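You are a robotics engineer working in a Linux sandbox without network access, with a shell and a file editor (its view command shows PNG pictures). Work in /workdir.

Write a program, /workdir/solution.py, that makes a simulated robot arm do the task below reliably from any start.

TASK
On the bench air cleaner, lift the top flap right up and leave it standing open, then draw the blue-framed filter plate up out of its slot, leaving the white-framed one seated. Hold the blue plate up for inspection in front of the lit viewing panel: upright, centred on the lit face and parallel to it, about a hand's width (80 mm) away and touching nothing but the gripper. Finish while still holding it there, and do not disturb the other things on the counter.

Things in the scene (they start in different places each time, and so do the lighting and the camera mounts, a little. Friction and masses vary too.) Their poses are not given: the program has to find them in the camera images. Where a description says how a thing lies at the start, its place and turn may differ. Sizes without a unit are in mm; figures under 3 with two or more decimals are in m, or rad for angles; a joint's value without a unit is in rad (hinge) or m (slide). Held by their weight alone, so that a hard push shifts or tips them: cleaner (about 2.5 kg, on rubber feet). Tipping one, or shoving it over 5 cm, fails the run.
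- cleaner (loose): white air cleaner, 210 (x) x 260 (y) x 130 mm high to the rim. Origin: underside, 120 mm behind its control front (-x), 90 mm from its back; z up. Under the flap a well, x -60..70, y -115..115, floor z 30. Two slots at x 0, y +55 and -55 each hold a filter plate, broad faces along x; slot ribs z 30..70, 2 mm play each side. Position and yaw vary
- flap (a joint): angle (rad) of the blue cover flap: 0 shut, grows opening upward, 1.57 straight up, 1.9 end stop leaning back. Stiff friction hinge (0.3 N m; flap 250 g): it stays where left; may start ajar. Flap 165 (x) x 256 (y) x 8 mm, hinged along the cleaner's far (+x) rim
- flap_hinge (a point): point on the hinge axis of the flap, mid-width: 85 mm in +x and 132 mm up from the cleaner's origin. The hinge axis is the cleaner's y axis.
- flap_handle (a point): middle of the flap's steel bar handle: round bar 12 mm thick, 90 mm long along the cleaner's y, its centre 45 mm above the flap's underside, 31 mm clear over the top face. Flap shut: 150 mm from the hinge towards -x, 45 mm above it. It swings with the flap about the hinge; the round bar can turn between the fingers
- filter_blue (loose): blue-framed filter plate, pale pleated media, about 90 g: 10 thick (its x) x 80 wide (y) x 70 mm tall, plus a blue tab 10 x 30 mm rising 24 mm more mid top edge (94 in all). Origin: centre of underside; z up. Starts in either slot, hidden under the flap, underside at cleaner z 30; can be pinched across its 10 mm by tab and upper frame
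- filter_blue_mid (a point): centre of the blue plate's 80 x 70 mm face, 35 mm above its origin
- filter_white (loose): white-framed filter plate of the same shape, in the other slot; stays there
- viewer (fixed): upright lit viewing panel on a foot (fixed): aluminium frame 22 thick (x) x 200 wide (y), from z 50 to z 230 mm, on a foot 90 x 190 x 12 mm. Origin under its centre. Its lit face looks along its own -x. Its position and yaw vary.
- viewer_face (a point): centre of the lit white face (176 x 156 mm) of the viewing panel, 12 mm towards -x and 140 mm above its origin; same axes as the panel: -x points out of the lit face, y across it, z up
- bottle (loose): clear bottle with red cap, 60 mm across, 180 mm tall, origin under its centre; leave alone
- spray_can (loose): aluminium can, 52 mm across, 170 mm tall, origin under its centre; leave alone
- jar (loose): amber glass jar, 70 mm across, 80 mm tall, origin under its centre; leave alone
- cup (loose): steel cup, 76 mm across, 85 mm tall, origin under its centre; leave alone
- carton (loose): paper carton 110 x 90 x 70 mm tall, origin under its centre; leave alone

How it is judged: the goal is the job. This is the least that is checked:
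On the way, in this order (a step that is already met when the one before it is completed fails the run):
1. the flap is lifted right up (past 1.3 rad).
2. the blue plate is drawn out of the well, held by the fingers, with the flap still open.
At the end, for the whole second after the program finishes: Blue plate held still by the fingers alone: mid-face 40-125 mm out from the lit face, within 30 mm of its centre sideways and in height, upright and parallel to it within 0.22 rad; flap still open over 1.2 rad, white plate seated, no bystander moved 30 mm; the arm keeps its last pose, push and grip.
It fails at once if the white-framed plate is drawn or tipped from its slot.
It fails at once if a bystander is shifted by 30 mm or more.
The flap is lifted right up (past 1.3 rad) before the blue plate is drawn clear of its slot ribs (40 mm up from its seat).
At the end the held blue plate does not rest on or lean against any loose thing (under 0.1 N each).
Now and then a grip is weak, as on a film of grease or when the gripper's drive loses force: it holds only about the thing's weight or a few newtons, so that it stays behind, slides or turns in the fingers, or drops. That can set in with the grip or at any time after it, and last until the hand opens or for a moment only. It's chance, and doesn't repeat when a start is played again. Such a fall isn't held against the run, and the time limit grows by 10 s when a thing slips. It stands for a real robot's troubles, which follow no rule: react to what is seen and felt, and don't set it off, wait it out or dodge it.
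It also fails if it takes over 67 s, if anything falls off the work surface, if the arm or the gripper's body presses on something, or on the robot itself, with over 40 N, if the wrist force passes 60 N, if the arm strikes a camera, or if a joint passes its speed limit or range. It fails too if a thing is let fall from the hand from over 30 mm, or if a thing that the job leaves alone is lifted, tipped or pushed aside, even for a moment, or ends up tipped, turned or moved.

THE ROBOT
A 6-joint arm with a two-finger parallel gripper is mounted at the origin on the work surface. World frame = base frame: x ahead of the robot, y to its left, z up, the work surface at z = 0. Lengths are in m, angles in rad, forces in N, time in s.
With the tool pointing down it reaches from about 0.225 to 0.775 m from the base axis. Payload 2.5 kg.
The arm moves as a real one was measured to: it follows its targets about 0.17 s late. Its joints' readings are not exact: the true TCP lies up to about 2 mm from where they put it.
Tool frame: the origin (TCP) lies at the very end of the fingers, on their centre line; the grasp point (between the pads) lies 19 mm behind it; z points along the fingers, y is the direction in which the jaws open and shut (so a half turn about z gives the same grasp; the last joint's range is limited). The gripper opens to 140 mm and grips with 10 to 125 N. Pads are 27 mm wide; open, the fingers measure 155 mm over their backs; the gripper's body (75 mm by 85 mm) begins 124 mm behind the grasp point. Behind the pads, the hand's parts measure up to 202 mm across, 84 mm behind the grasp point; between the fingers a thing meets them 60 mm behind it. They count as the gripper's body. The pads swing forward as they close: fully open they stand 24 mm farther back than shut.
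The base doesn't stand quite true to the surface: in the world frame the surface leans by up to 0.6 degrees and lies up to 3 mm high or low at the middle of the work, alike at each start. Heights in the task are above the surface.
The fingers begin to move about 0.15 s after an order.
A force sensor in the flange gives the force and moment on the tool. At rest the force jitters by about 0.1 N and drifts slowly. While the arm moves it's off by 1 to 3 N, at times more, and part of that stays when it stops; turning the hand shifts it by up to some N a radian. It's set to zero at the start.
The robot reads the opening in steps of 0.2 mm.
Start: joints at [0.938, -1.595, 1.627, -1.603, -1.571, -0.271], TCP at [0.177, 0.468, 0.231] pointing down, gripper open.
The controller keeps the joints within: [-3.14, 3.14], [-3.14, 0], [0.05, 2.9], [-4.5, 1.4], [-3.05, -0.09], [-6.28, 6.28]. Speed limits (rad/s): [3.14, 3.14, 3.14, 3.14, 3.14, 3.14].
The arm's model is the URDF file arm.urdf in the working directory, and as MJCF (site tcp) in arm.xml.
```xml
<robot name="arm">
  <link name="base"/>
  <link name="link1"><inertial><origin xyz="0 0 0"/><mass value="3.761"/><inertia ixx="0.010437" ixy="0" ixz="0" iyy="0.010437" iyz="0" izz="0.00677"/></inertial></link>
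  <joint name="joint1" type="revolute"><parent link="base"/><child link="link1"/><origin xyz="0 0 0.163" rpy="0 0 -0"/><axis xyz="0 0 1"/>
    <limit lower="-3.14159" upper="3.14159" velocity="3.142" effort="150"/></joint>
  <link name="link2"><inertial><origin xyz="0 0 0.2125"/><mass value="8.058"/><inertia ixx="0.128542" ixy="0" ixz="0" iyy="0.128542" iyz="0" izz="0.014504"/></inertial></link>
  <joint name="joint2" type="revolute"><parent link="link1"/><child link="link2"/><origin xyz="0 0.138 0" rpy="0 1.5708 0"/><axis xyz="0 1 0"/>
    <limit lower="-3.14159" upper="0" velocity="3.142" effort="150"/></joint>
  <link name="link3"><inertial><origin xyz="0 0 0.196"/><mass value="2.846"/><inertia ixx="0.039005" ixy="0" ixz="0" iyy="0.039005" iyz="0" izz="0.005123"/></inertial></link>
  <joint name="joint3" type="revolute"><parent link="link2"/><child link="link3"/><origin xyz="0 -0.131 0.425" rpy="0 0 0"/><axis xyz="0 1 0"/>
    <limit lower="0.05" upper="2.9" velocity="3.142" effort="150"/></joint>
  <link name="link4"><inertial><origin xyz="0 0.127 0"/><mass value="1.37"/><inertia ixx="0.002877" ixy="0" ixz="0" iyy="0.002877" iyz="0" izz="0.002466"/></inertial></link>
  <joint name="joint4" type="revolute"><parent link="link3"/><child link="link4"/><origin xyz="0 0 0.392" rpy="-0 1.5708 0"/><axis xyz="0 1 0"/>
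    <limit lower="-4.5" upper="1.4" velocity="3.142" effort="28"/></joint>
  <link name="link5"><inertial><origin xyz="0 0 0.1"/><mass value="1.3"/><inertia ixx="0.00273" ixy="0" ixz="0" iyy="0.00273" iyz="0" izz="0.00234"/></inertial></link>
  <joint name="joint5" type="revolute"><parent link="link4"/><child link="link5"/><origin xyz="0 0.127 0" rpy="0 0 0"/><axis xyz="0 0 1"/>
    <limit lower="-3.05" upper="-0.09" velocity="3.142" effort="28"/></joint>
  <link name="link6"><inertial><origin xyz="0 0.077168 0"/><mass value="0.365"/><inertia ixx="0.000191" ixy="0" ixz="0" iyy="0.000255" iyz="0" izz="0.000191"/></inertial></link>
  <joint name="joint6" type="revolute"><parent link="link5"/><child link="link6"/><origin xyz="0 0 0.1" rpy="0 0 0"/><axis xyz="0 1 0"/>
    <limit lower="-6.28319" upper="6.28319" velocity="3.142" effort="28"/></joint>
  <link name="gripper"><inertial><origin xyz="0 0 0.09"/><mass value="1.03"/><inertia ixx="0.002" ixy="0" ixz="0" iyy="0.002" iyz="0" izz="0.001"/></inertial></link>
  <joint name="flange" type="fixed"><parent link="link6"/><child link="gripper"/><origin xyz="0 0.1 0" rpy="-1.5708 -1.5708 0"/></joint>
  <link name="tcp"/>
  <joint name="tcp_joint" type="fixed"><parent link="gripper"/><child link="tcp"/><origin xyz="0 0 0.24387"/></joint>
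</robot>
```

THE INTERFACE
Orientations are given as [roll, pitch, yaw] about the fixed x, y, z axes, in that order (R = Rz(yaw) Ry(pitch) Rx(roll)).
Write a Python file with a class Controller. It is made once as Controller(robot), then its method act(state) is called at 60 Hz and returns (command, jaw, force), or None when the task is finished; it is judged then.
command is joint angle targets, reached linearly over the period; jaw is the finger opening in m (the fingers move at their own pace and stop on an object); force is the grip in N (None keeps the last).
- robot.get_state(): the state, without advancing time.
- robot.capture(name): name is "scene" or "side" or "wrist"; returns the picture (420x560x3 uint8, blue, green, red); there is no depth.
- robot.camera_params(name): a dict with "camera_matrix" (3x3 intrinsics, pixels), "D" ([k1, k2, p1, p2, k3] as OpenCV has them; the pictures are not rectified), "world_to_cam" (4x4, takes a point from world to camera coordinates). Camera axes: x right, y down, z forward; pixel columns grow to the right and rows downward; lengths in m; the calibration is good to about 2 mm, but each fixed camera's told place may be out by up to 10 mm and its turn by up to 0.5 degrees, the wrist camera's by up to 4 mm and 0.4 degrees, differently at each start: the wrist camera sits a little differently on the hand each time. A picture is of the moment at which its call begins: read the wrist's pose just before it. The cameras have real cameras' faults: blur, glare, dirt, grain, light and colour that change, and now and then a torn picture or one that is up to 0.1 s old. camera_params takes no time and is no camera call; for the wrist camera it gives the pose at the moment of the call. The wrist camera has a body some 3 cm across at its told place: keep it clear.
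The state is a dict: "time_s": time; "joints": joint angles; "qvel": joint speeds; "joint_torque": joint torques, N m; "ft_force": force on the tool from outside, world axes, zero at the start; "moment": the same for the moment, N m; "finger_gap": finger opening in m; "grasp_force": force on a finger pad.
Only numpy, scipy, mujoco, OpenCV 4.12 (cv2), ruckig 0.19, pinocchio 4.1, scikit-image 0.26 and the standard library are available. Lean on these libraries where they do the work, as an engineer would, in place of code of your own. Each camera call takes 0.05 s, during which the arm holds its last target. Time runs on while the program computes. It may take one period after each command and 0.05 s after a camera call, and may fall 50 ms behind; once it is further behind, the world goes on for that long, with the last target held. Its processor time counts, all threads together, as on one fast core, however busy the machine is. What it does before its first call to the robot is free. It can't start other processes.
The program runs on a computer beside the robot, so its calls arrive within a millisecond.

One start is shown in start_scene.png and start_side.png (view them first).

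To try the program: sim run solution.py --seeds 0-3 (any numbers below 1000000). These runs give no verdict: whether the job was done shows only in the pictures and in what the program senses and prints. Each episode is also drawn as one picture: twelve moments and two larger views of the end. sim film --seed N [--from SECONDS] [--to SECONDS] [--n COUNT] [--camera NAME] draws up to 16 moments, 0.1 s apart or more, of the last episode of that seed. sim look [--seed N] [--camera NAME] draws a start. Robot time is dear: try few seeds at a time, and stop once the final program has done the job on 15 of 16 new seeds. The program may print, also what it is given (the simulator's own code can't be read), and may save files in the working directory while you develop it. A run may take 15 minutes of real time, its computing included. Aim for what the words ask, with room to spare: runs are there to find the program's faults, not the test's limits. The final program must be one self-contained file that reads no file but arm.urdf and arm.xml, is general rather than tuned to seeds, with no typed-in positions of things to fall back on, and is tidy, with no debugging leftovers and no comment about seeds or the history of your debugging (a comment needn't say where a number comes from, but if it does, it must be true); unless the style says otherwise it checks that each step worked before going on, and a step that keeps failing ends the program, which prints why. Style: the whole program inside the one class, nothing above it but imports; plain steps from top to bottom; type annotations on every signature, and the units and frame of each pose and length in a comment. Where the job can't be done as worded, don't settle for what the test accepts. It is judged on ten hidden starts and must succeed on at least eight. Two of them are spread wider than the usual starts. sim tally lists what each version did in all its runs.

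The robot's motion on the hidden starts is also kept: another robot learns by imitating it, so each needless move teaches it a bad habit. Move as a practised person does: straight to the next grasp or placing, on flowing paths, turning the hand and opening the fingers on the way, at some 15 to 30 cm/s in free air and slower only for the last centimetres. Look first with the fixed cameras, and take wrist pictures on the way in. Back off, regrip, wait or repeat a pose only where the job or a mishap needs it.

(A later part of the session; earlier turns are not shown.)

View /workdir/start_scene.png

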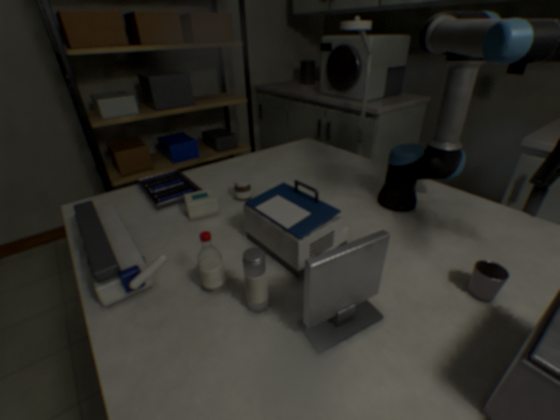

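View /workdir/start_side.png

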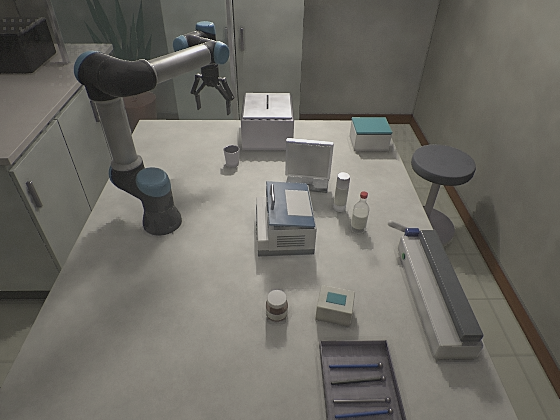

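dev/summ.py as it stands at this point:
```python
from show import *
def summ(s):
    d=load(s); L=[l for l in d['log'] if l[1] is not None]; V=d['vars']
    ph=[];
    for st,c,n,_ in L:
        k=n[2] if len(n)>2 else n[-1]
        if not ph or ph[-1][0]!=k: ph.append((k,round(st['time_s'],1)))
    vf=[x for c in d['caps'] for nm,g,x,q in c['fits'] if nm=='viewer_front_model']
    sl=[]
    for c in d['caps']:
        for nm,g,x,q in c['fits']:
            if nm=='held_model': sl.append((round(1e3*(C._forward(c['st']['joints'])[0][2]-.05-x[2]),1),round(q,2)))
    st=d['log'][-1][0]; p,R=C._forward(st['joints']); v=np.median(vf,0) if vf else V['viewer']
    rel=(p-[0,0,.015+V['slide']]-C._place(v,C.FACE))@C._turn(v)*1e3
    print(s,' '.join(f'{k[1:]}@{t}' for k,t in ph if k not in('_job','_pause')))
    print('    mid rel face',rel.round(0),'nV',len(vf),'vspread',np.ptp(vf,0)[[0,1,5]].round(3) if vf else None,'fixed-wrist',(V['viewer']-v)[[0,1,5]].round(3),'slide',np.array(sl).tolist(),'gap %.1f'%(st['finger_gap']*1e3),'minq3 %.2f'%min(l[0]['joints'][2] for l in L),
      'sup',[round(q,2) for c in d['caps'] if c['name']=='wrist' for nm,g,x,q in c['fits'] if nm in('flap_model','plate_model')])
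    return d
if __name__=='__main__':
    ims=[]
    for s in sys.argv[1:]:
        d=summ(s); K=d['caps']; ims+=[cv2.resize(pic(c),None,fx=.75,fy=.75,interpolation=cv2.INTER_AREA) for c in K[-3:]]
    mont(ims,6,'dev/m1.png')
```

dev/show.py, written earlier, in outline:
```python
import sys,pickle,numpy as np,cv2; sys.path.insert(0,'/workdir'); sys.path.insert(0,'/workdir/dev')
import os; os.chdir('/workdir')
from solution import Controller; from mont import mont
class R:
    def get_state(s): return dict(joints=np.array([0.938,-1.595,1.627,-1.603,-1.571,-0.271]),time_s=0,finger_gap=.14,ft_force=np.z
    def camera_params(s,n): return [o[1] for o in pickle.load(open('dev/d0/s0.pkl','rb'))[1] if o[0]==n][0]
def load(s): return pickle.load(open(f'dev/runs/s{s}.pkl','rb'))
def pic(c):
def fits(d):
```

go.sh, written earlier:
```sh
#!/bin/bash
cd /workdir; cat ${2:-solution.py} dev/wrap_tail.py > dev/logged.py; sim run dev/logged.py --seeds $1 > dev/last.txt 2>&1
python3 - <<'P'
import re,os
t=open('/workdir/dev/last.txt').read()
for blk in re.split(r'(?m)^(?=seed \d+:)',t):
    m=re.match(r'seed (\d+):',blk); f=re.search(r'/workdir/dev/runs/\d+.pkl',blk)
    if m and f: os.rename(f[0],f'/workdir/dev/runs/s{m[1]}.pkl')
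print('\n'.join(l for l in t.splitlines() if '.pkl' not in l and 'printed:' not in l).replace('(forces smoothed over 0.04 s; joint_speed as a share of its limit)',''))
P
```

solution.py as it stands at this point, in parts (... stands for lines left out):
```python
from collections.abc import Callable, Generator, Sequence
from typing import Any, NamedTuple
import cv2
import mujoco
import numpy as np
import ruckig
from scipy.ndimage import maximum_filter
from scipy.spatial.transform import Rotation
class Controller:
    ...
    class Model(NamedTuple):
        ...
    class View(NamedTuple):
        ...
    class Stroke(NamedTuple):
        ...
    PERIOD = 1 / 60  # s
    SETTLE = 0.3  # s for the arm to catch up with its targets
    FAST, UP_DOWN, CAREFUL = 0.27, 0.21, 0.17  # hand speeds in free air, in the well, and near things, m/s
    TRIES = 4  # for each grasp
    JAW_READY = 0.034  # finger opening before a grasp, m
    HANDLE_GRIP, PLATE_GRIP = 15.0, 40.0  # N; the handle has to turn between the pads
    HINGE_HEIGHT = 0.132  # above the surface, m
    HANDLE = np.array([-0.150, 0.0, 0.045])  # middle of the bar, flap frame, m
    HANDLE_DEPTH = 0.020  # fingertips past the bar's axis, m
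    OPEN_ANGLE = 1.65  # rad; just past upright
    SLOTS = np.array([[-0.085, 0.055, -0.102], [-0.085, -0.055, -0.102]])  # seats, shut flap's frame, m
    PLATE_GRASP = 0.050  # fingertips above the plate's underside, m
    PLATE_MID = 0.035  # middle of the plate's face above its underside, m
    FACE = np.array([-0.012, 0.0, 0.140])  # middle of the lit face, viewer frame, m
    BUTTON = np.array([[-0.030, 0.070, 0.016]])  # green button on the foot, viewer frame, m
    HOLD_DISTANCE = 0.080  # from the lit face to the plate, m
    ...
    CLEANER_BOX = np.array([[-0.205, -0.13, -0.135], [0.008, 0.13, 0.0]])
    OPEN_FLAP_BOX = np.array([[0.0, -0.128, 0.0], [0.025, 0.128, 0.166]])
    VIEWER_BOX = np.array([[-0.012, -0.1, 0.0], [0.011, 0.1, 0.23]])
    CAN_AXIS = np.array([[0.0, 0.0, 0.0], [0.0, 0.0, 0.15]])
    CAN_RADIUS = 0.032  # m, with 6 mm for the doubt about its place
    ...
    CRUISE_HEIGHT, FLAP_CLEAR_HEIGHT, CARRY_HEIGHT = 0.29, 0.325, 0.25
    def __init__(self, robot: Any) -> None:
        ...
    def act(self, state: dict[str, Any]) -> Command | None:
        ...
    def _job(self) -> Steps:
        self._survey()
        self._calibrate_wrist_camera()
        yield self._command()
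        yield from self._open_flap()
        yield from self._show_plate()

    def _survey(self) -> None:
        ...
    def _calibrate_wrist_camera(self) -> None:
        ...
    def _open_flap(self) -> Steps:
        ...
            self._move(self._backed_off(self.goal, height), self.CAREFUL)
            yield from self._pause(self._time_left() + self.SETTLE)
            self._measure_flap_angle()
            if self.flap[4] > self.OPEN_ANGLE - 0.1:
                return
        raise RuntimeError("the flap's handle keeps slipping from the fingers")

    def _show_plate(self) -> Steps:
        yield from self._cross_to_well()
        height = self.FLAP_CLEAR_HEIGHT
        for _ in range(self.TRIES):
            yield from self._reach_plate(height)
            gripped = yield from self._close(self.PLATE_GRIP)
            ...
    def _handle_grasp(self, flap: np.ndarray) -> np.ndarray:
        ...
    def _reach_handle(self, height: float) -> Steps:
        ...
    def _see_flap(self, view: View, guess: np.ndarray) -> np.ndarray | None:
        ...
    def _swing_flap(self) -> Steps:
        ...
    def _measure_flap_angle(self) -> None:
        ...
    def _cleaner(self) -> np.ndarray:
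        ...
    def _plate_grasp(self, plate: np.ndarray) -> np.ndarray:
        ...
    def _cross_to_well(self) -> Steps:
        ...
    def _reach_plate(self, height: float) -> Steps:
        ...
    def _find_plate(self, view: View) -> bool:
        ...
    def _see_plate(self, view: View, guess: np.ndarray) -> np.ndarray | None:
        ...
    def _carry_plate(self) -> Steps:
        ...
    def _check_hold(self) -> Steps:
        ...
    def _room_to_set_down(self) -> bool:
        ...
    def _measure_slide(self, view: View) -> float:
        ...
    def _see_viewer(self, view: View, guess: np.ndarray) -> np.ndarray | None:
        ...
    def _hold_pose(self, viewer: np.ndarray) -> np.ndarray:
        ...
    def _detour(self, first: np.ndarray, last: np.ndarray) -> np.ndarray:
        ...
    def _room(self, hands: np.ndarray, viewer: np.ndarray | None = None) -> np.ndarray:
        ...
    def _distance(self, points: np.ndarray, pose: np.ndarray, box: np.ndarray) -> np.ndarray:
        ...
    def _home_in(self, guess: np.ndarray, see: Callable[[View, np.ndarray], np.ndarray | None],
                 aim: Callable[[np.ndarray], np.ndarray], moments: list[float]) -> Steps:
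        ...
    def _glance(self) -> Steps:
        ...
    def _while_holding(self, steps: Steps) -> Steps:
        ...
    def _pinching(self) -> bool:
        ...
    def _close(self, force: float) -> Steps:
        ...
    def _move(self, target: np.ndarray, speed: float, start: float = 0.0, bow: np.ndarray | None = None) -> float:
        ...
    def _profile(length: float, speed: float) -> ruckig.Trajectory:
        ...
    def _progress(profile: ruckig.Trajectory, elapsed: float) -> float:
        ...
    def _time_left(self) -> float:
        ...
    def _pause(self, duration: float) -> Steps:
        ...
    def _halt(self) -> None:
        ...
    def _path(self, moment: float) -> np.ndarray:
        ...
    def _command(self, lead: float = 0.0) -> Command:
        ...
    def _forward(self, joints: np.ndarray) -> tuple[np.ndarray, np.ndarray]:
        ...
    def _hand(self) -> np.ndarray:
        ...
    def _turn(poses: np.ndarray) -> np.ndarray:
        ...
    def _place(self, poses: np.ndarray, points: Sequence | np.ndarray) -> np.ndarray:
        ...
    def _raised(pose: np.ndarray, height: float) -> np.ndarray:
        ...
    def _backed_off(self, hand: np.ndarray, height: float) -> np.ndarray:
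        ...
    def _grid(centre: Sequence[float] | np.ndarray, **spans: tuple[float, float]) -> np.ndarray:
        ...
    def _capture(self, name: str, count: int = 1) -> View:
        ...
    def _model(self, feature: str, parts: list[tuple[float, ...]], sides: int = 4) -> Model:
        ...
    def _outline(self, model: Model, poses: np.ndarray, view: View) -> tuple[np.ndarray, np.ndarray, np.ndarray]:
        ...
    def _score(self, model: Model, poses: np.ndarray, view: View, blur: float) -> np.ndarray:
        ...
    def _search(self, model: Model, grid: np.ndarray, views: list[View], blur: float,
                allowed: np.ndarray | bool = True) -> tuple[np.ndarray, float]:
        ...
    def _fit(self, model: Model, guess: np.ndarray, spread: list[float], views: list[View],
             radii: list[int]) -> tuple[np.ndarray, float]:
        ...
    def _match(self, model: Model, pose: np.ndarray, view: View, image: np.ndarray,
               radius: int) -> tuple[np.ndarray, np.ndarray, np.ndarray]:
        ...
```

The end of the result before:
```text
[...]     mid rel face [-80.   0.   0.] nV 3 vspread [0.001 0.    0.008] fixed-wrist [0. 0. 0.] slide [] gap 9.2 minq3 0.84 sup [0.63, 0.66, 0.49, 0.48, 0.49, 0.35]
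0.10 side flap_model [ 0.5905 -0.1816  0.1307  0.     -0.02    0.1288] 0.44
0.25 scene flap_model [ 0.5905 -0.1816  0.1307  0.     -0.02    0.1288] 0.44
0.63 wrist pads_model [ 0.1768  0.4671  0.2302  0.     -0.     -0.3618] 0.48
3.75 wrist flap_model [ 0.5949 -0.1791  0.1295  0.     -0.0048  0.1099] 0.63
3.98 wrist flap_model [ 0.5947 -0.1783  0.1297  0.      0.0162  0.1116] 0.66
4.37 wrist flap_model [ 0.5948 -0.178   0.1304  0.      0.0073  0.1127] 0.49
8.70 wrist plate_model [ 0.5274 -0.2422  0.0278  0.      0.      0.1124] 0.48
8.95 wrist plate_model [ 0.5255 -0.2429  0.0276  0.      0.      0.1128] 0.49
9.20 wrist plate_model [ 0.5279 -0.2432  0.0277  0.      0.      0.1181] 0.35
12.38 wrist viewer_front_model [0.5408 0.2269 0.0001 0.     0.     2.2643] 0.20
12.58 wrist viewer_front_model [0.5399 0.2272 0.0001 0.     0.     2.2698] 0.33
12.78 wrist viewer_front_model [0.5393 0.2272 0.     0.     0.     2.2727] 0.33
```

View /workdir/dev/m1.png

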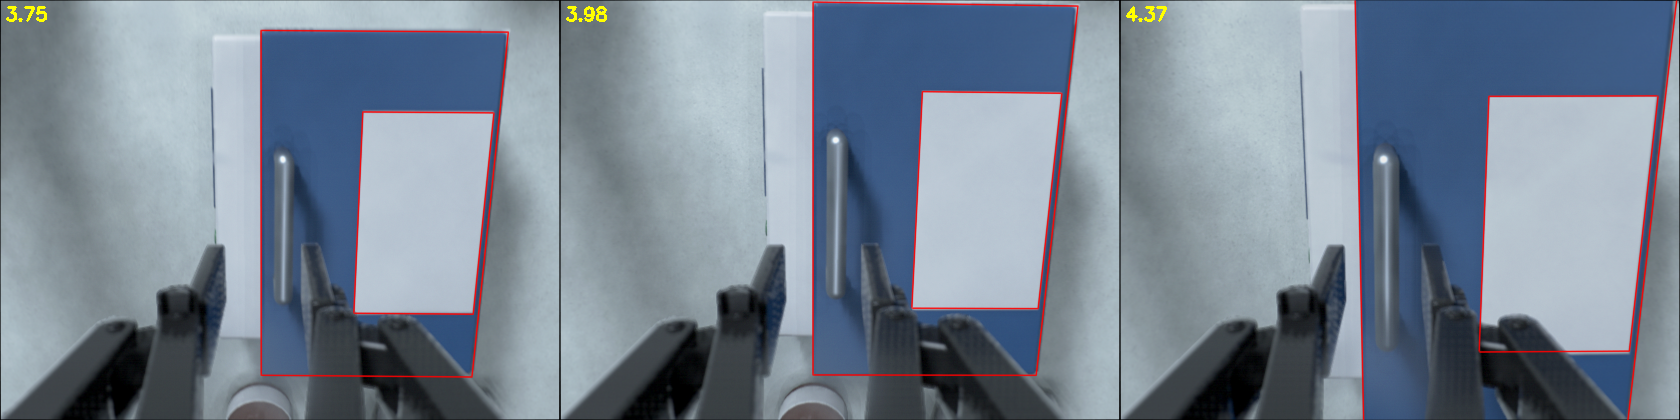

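```bash
cd /workdir; cat > dev/inj1.py <<'E'

_Clean=Controller
class Controller(_Clean):
    def _swing_flap(s):
        s._n=getattr(s,'_n',0)+1; s._t=s.state['time_s']; s._on=True
        return (yield from super()._swing_flap())
    def _measure_flap_angle(s):
        super()._measure_flap_angle(); print('angle',s.flap[4])
    def act(s,st):
        n=getattr(s,'_n',0); t=st['time_s']-getattr(s,'_t',0)
        if 1<=n<=3 and .55<t<.6: st=dict(st,finger_gap=.003)
        return super().act(st)
E
cat solution.py dev/inj1.py > dev/i1.py; dev/go.sh 108 dev/i1.py; python3 dev/summ.py 108; python3 dev/show.py 108; python3 - <<'E'
import sys; sys.path.insert(0,'dev')
from show import *
d=load(108); mont([pic(c) for c in d['caps'] if c['name']=='wrist' and any(f[0]=='flap_model' for f in c['fits'])],3,'dev/m1.png')
E
```

View /workdir/dev/m1.png

```text
seed 108: ran (22.3 s, 0.33 s of it while the program computed)
  peaks : {'wrist_N': 17.04, 'joint_speed': 0.37}
    angle 0.44999999999999996
    angle 0.8099999999999999
    angle 1.15
seed 108 drawn, picture: /workdir/pics/film_44_108.png
1 run
108 reach_handle@0.8 close@4.0 while_holding@4.3 reach_handle@6.0 close@7.0 while_holding@7.3 reach_handle@9.0 close@10.1 while_holding@10.3 reach_handle@12.0 close@13.2 while_holding@13.5 cross_to_well@14.5 reach_plate@15.2 close@17.2 while_holding@17.5
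    mid rel face [-80.   0.   0.] nV 3 vspread [0.    0.001 0.013] fixed-wrist [0. 0. 0.] slide [] gap 9.2 minq3 1.03 sup [0.62, 0.7, 0.59, 0.63, 0.62, 0.57, 0.62, 0.61, 0.57, 0.47, 0.5, 0.48, 0.46, 0.53, 0.56]
0.10 side flap_model [ 0.5731 -0.0586  0.1354  0.      0.1463 -0.0553] 0.49
0.25 scene flap_model [ 0.5731 -0.0586  0.1354  0.      0.1463 -0.0553] 0.49
0.68 wrist pads_model [ 0.1744  0.4648  0.2292  0.     -0.     -0.3618] 0.53
3.28 wrist flap_model [ 0.566  -0.0661  0.1299  0.      0.0451 -0.0912] 0.62
3.50 wrist flap_model [ 0.566  -0.065   0.1297  0.      0.0679 -0.0861] 0.70
3.72 wrist flap_model [ 0.5664 -0.0651  0.1299  0.      0.048  -0.0858] 0.59
6.30 wrist flap_model [ 0.5658 -0.0645  0.1268  0.      0.4215 -0.0865] 0.63
6.52 wrist flap_model [ 0.5658 -0.0645  0.1263  0.      0.4223 -0.0852] 0.62
6.70 wrist flap_model [ 0.5663 -0.0647  0.1258  0.      0.4106 -0.0863] 0.57
9.33 wrist flap_model [ 0.565  -0.0639  0.126   0.      0.7945 -0.0848] 0.62
9.57 wrist flap_model [ 0.5649 -0.0639  0.1262  0.      0.7967 -0.0829] 0.61
9.75 wrist flap_model [ 0.5654 -0.0641  0.1244  0.      0.7876 -0.0867] 0.57
12.45 wrist flap_model [ 0.5644 -0.0633  0.1261  0.      1.1514 -0.082 ] 0.47
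12.68 wrist flap_model [ 0.5641 -0.0634  0.1266  0.      1.1544 -0.0841] 0.50
12.87 wrist flap_model [ 0.5638 -0.0634  0.1274  0.      1.1573 -0.0863] 0.48
16.22 wrist plate_model [ 0.4841 -0.0033  0.0249  0.      0.     -0.0856] 0.46
16.47 wrist plate_model [ 0.4841 -0.0037  0.0252  0.      0.     -0.0856] 0.53
16.72 wrist plate_model [ 0.484  -0.0041  0.0254  0.      0.     -0.0825] 0.56
19.55 wrist viewer_front_model [0.541  0.2914 0.0003 0.     0.     1.5443] 0.27
19.75 wrist viewer_front_model [0.5409 0.2919 0.0002 0.     0.     1.5495] 0.32
19.95 wrist viewer_front_model [0.5412 0.292  0.0003 0.     0.     1.5571] 0.35
```

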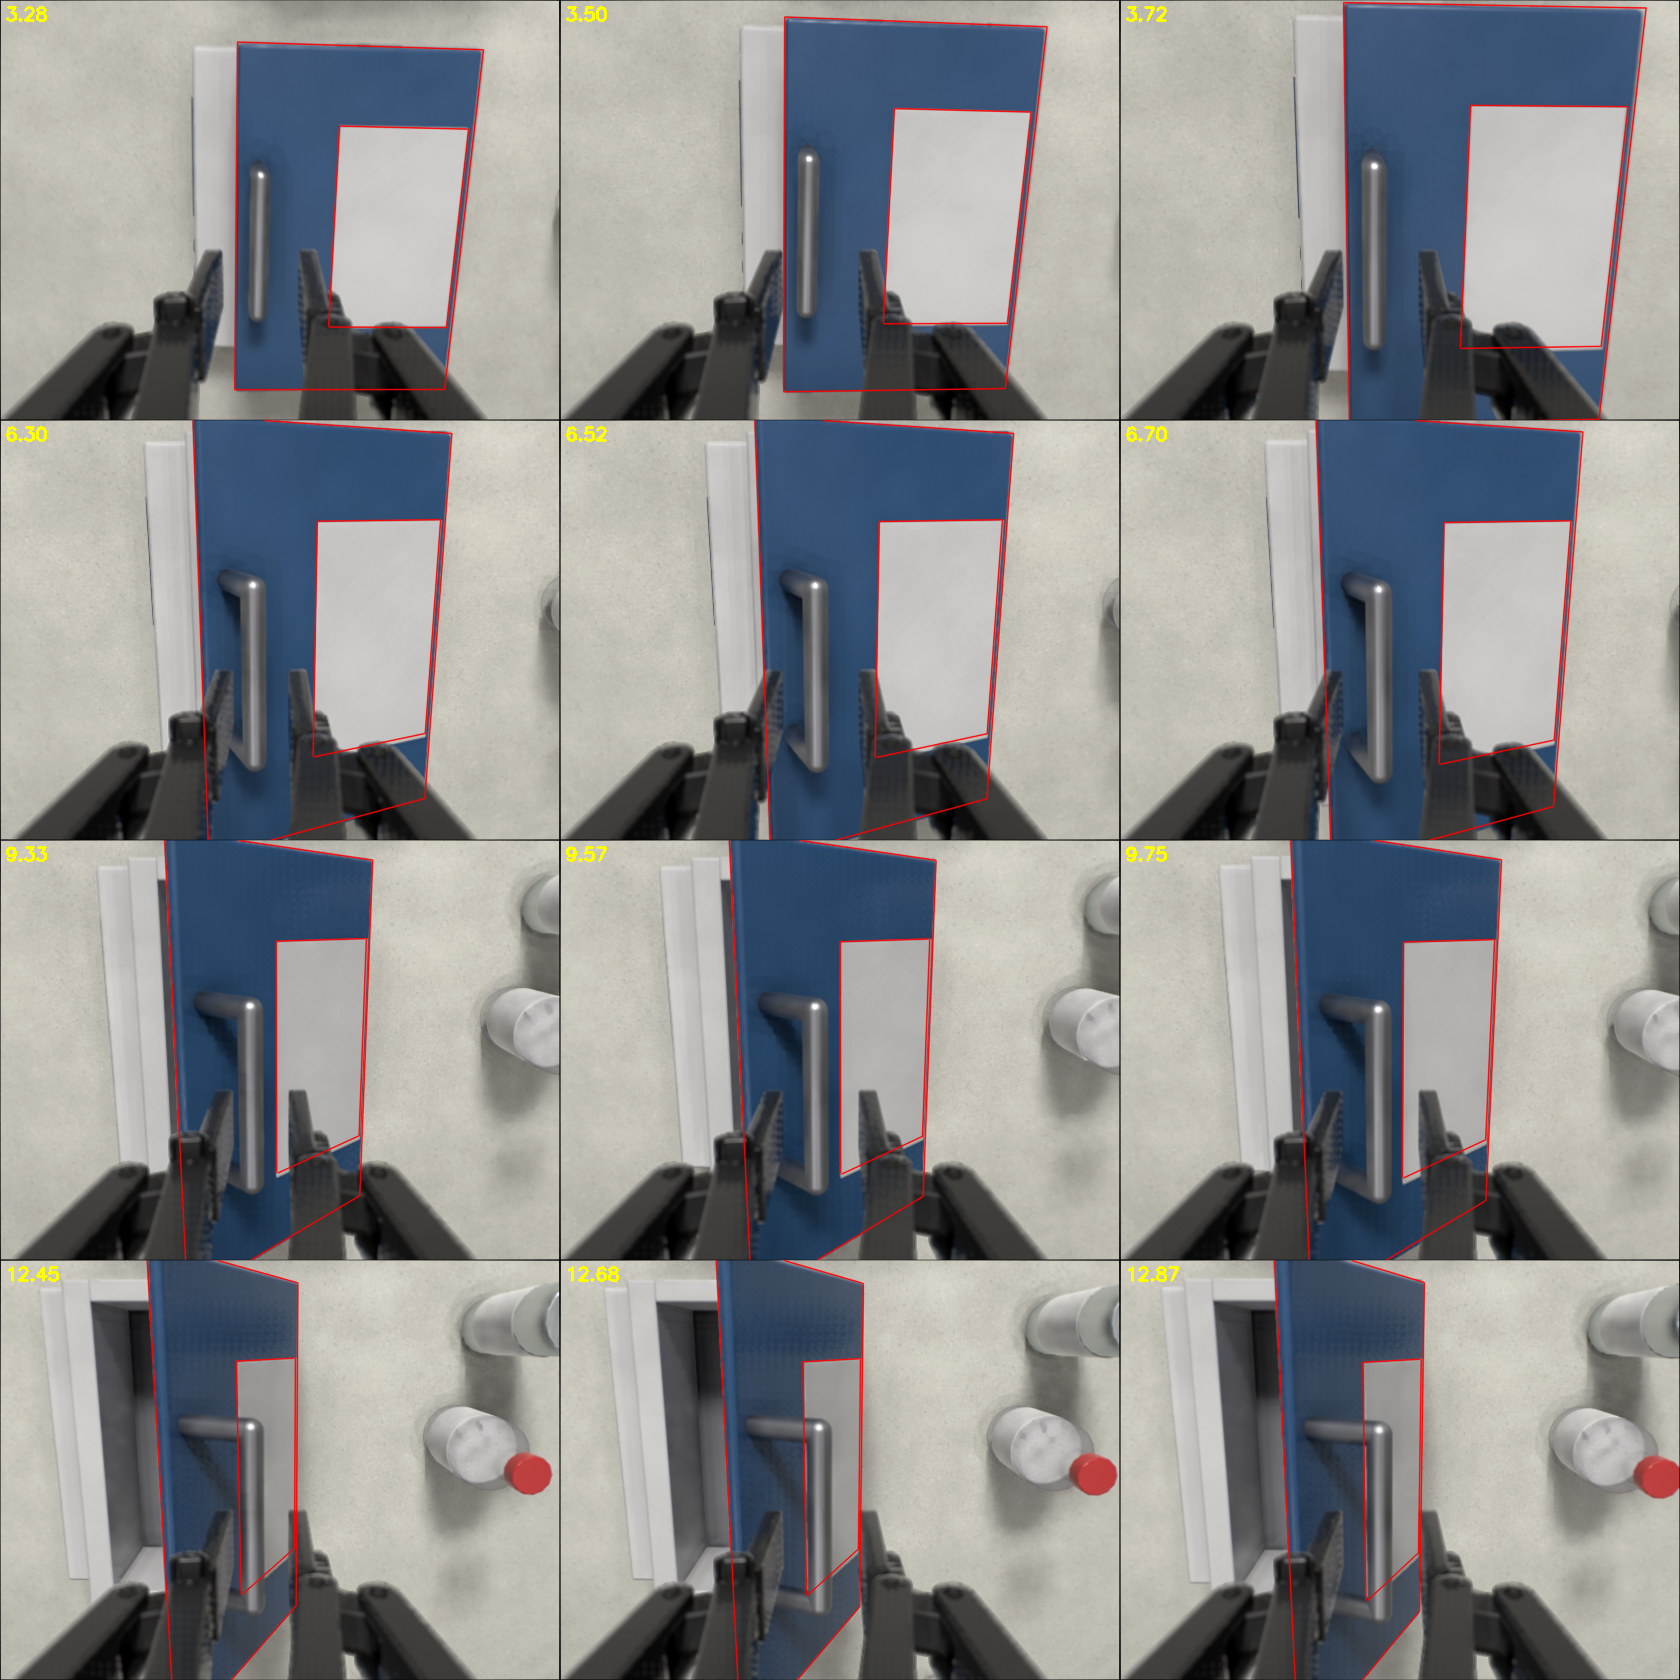

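```bash
cd /workdir; cat > dev/mock.py <<'E'
import sys; sys.path.insert(0,'dev')
from show import *
from multiprocessing import Pool
H=np.load('dev/h.npy'); H/=H.sum()
class Rob:
    def __init__(s): s.q=np.array([0.938,-1.595,1.627,-1.603,-1.571,-0.271]); s.u=[s.q]*40; s.t=0; s.gap=.14; s.j=[.14]*9; s.Q=[]
    def get_state(s): return dict(joints=s.q,time_s=s.t,finger_gap=s.gap,ft_force=np.zeros(3),grasp_force=40*(s.gap<.0101))
    def step(s,u=None,j=None):
        s.u=[s.u[0] if u is None else u]+s.u[:-1]; s.j=[s.j[0] if j is None else j]+s.j[:-1]; s.q=H@np.array(s.u); s.t+=1/60
        s.gap=max(.01,s.gap+np.clip(s.j[-1]-s.gap,-.0042,.0042)); s.Q.append((s.q,s.gap,s.ph))
class M(Controller):
    def _survey(s): s.flap=s.T['flap'].copy(); s.viewer=s.T['viewer']; s.can_offset=s.T['can']-s.viewer
    def _calibrate_wrist_camera(s): pass
    def _capture(s,*a):
        for _ in range(3): s.robot.step()
    def _see_flap(s,v,g): return s.T['flap'].copy()
    def _see_plate(s,v,g): return s.plate
    def _see_viewer(s,v,g): return s.viewer
    def _measure_slide(s,v): return 0.
    def _find_plate(s,v): c=s._cleaner(); s.plate=np.r_[s._place(c,s.SLOTS[s.T['slot']]),c[3:]]; return True
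def one(k):
    g=np.random.default_rng(k)
    while True:
        flap=np.array([g.uniform(.48,.76),g.uniform(-.27,.1),.13,0,g.uniform(0,.25),g.uniform(-.38,.38)])
        r,a=g.uniform(.44,.78),g.uniform(.2,.88); viewer=np.array([r*np.cos(a),r*np.sin(a),0,0,0,g.uniform(1.15,2.45)])
        can=np.array([g.uniform(.70,.82),g.uniform(0,.19),0,0,0,0]); cl=flap*[1,1,1,1,0,1]
        foot=C._place(viewer,[[x,y,.05] for x in(-.045,.045) for y in np.linspace(-.1,.1,9)])
        if C._distance(foot,cl,C.CLEANER_BOX)>.035 and C._distance(can[None,:3]+[0,0,.05],cl,C.CLEANER_BOX)>.045 and np.linalg.norm(can[:2]-viewer[:2])>.15: break
    R=Rob(); R.ph=''; c=M(R); c.T=dict(flap=flap,viewer=viewer,can=can,slot=k%2)
    while (u:=c.act(R.get_state())) is not None:
        gg=c.steps; n=[]
        while gg is not None and getattr(gg,'gi_frame',None) is not None: n.append(gg.gi_code.co_name); gg=gg.gi_yieldfrom
        R.ph=n[2] if len(n)>2 else n[-1]; R.ph+= '2' if '_show_plate' in n else ''; R.step(u[0],u[1])
    out={}
    for q,gap,ph in R.Q:
        p,Rm=c._forward(q); e=(gap-.01)/2
        hand=np.array([[sd*(x+e*f),y,z] for x,f,z in ((.0125,1,0),(.0125,1,.02),(.018,1,.042),(.018,1,.06),(.036,1,.075),(.05,.5,.12),(.063,0,.16)) for sd in(-1,1) for y in(-.014,.014)]+[[.006,.08,.205]])
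        if ph=='_while_holding2': hand=np.vstack([hand,c.hull[:18]])
        P=p+hand@Rm.T
        def put(n,v): out[n]=min(out.get(n,9),v)
        put('viewer'+ph[:7],c._distance(P,viewer,c.VIEWER_BOX))
        if ph.endswith('2'): put('flap'+ph[:7],c._distance(P,np.r_[flap[:4],1.65,flap[5]],np.array([[-.165,-.128,0],[0,.128,.008]])))
        put('can',c._distance(P,can,np.array([[0,0,0],[0,0,.145]]))-.026)
        if ph=='_while_holding2' and p[2]>.14:
            w=(P-cl[:3])@c._turn(cl); o=~((abs(w[:,0]+.08)<.05)&(abs(w[:,1])<.11))
            if o.any(): put('body',c._distance(P[o],cl,c.CLEANER_BOX))
    Q=np.array([q for q,_,_ in R.Q]); out['q3']=Q[:,2].min(); out['-qd']=-np.abs(np.diff(Q,axis=0)).max()*60; out['-t']=-R.t
    rel=(p-[0,0,.015]-c._place(viewer,c.FACE))@c._turn(viewer); out['dist']=-rel[0]; out['-err']=-np.linalg.norm(rel+[.08,0,0])
    return k,out,flap,viewer
if __name__=='__main__':
    res=Pool(4).map(one,range(300))
    for n in res[0][1]:
        v=np.array([r[1].get(n,9) for r in res]); i=v.argmin(); print('%-14s'%n,np.percentile(v,[0,1,3,10,50]),i,res[i][2][[0,1,5]],res[i][3][[0,1,5]])
E
python3 dev/mock.py
```

```text
viewer_job     [0.0227 0.0287 0.0407 0.0747 0.2022] 11 [ 0.516  -0.0853 -0.3582] [0.3305 0.3622 1.2415]
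can            [0.0301 0.032  0.0444 0.0805 0.1477] 257 [0.6891 0.0426 0.3334] [0.6916 0.321  2.4408]
viewer_reach_  [0.0226 0.0286 0.0407 0.0586 0.1094] 11 [ 0.516  -0.0853 -0.3582] [0.3305 0.3622 1.2415]
viewer_close   [0.1078 0.1768 0.1986 0.2252 0.3773] 28 [ 0.7185  0.0574 -0.3555] [0.4166 0.188  2.2888]
viewer_while_  [0.0028 0.0167 0.0269 0.044  0.044 ] 242 [ 0.5042  0.0525 -0.2851] [0.6219 0.2727 1.6297]
viewer_pause   [0.1656 0.1862 0.2033 0.2839 0.4338] 88 [ 0.5377 -0.0098  0.1435] [0.6387 0.1858 1.3747]
viewer_cross_  [0.163  0.1858 0.2014 0.2836 0.4318] 88 [ 0.5377 -0.0098  0.1435] [0.6387 0.1858 1.3747]
flap_cross_    [0.0049 0.0049 0.0049 0.0049 0.0107] 276 [ 0.7102 -0.2477  0.2694] [0.447  0.1977 1.7285]
flap_reach_    [0.0178 0.0178 0.0179 0.0179 0.0263] 122 [ 0.7111 -0.205  -0.2209] [0.6159 0.3723 2.1543]
viewer_close2  [0.0874 0.1009 0.1379 0.1946 0.3591] 244 [ 0.5058 -0.1049  0.1176] [0.5114 0.1145 1.7079]
flap_close2    [0.03   0.0304 0.0304 0.0305 0.0305] 159 [ 0.7068 -0.0567 -0.1598] [0.6958 0.3452 2.4498]
flap_while_    [-0.0035 -0.0015  0.014   0.0304  0.0305] 257 [0.6891 0.0426 0.3334] [0.6916 0.321  2.4408]
body           [0.0138 0.0143 0.0157 0.0507 0.0608] 292 [ 0.6849 -0.0073  0.2626] [0.4898 0.1927 2.08  ]
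q3             [0.3406 0.4549 0.5798 0.682  0.7581] 215 [ 0.7351 -0.253   0.2679] [0.5984 0.1546 1.7416]
-qd            [-1.6866 -1.5521 -1.4157 -1.2822 -1.0613] 242 [ 0.5042  0.0525 -0.2851] [0.6219 0.2727 1.6297]
-t             [-14.2    -13.9835 -13.7848 -13.4667 -12.6083] 112 [ 0.6823 -0.2517  0.3545] [0.4581 0.5424 1.8122]
dist           [0.052  0.0619 0.074  0.08   0.08  ] 82 [ 0.5205 -0.0783  0.2756] [0.4498 0.125  1.7947]
-err           [-0.0305 -0.0185 -0.006  -0.0001 -0.0001] 244 [ 0.5058 -0.1049  0.1176] [0.5114 0.1145 1.7079]
```

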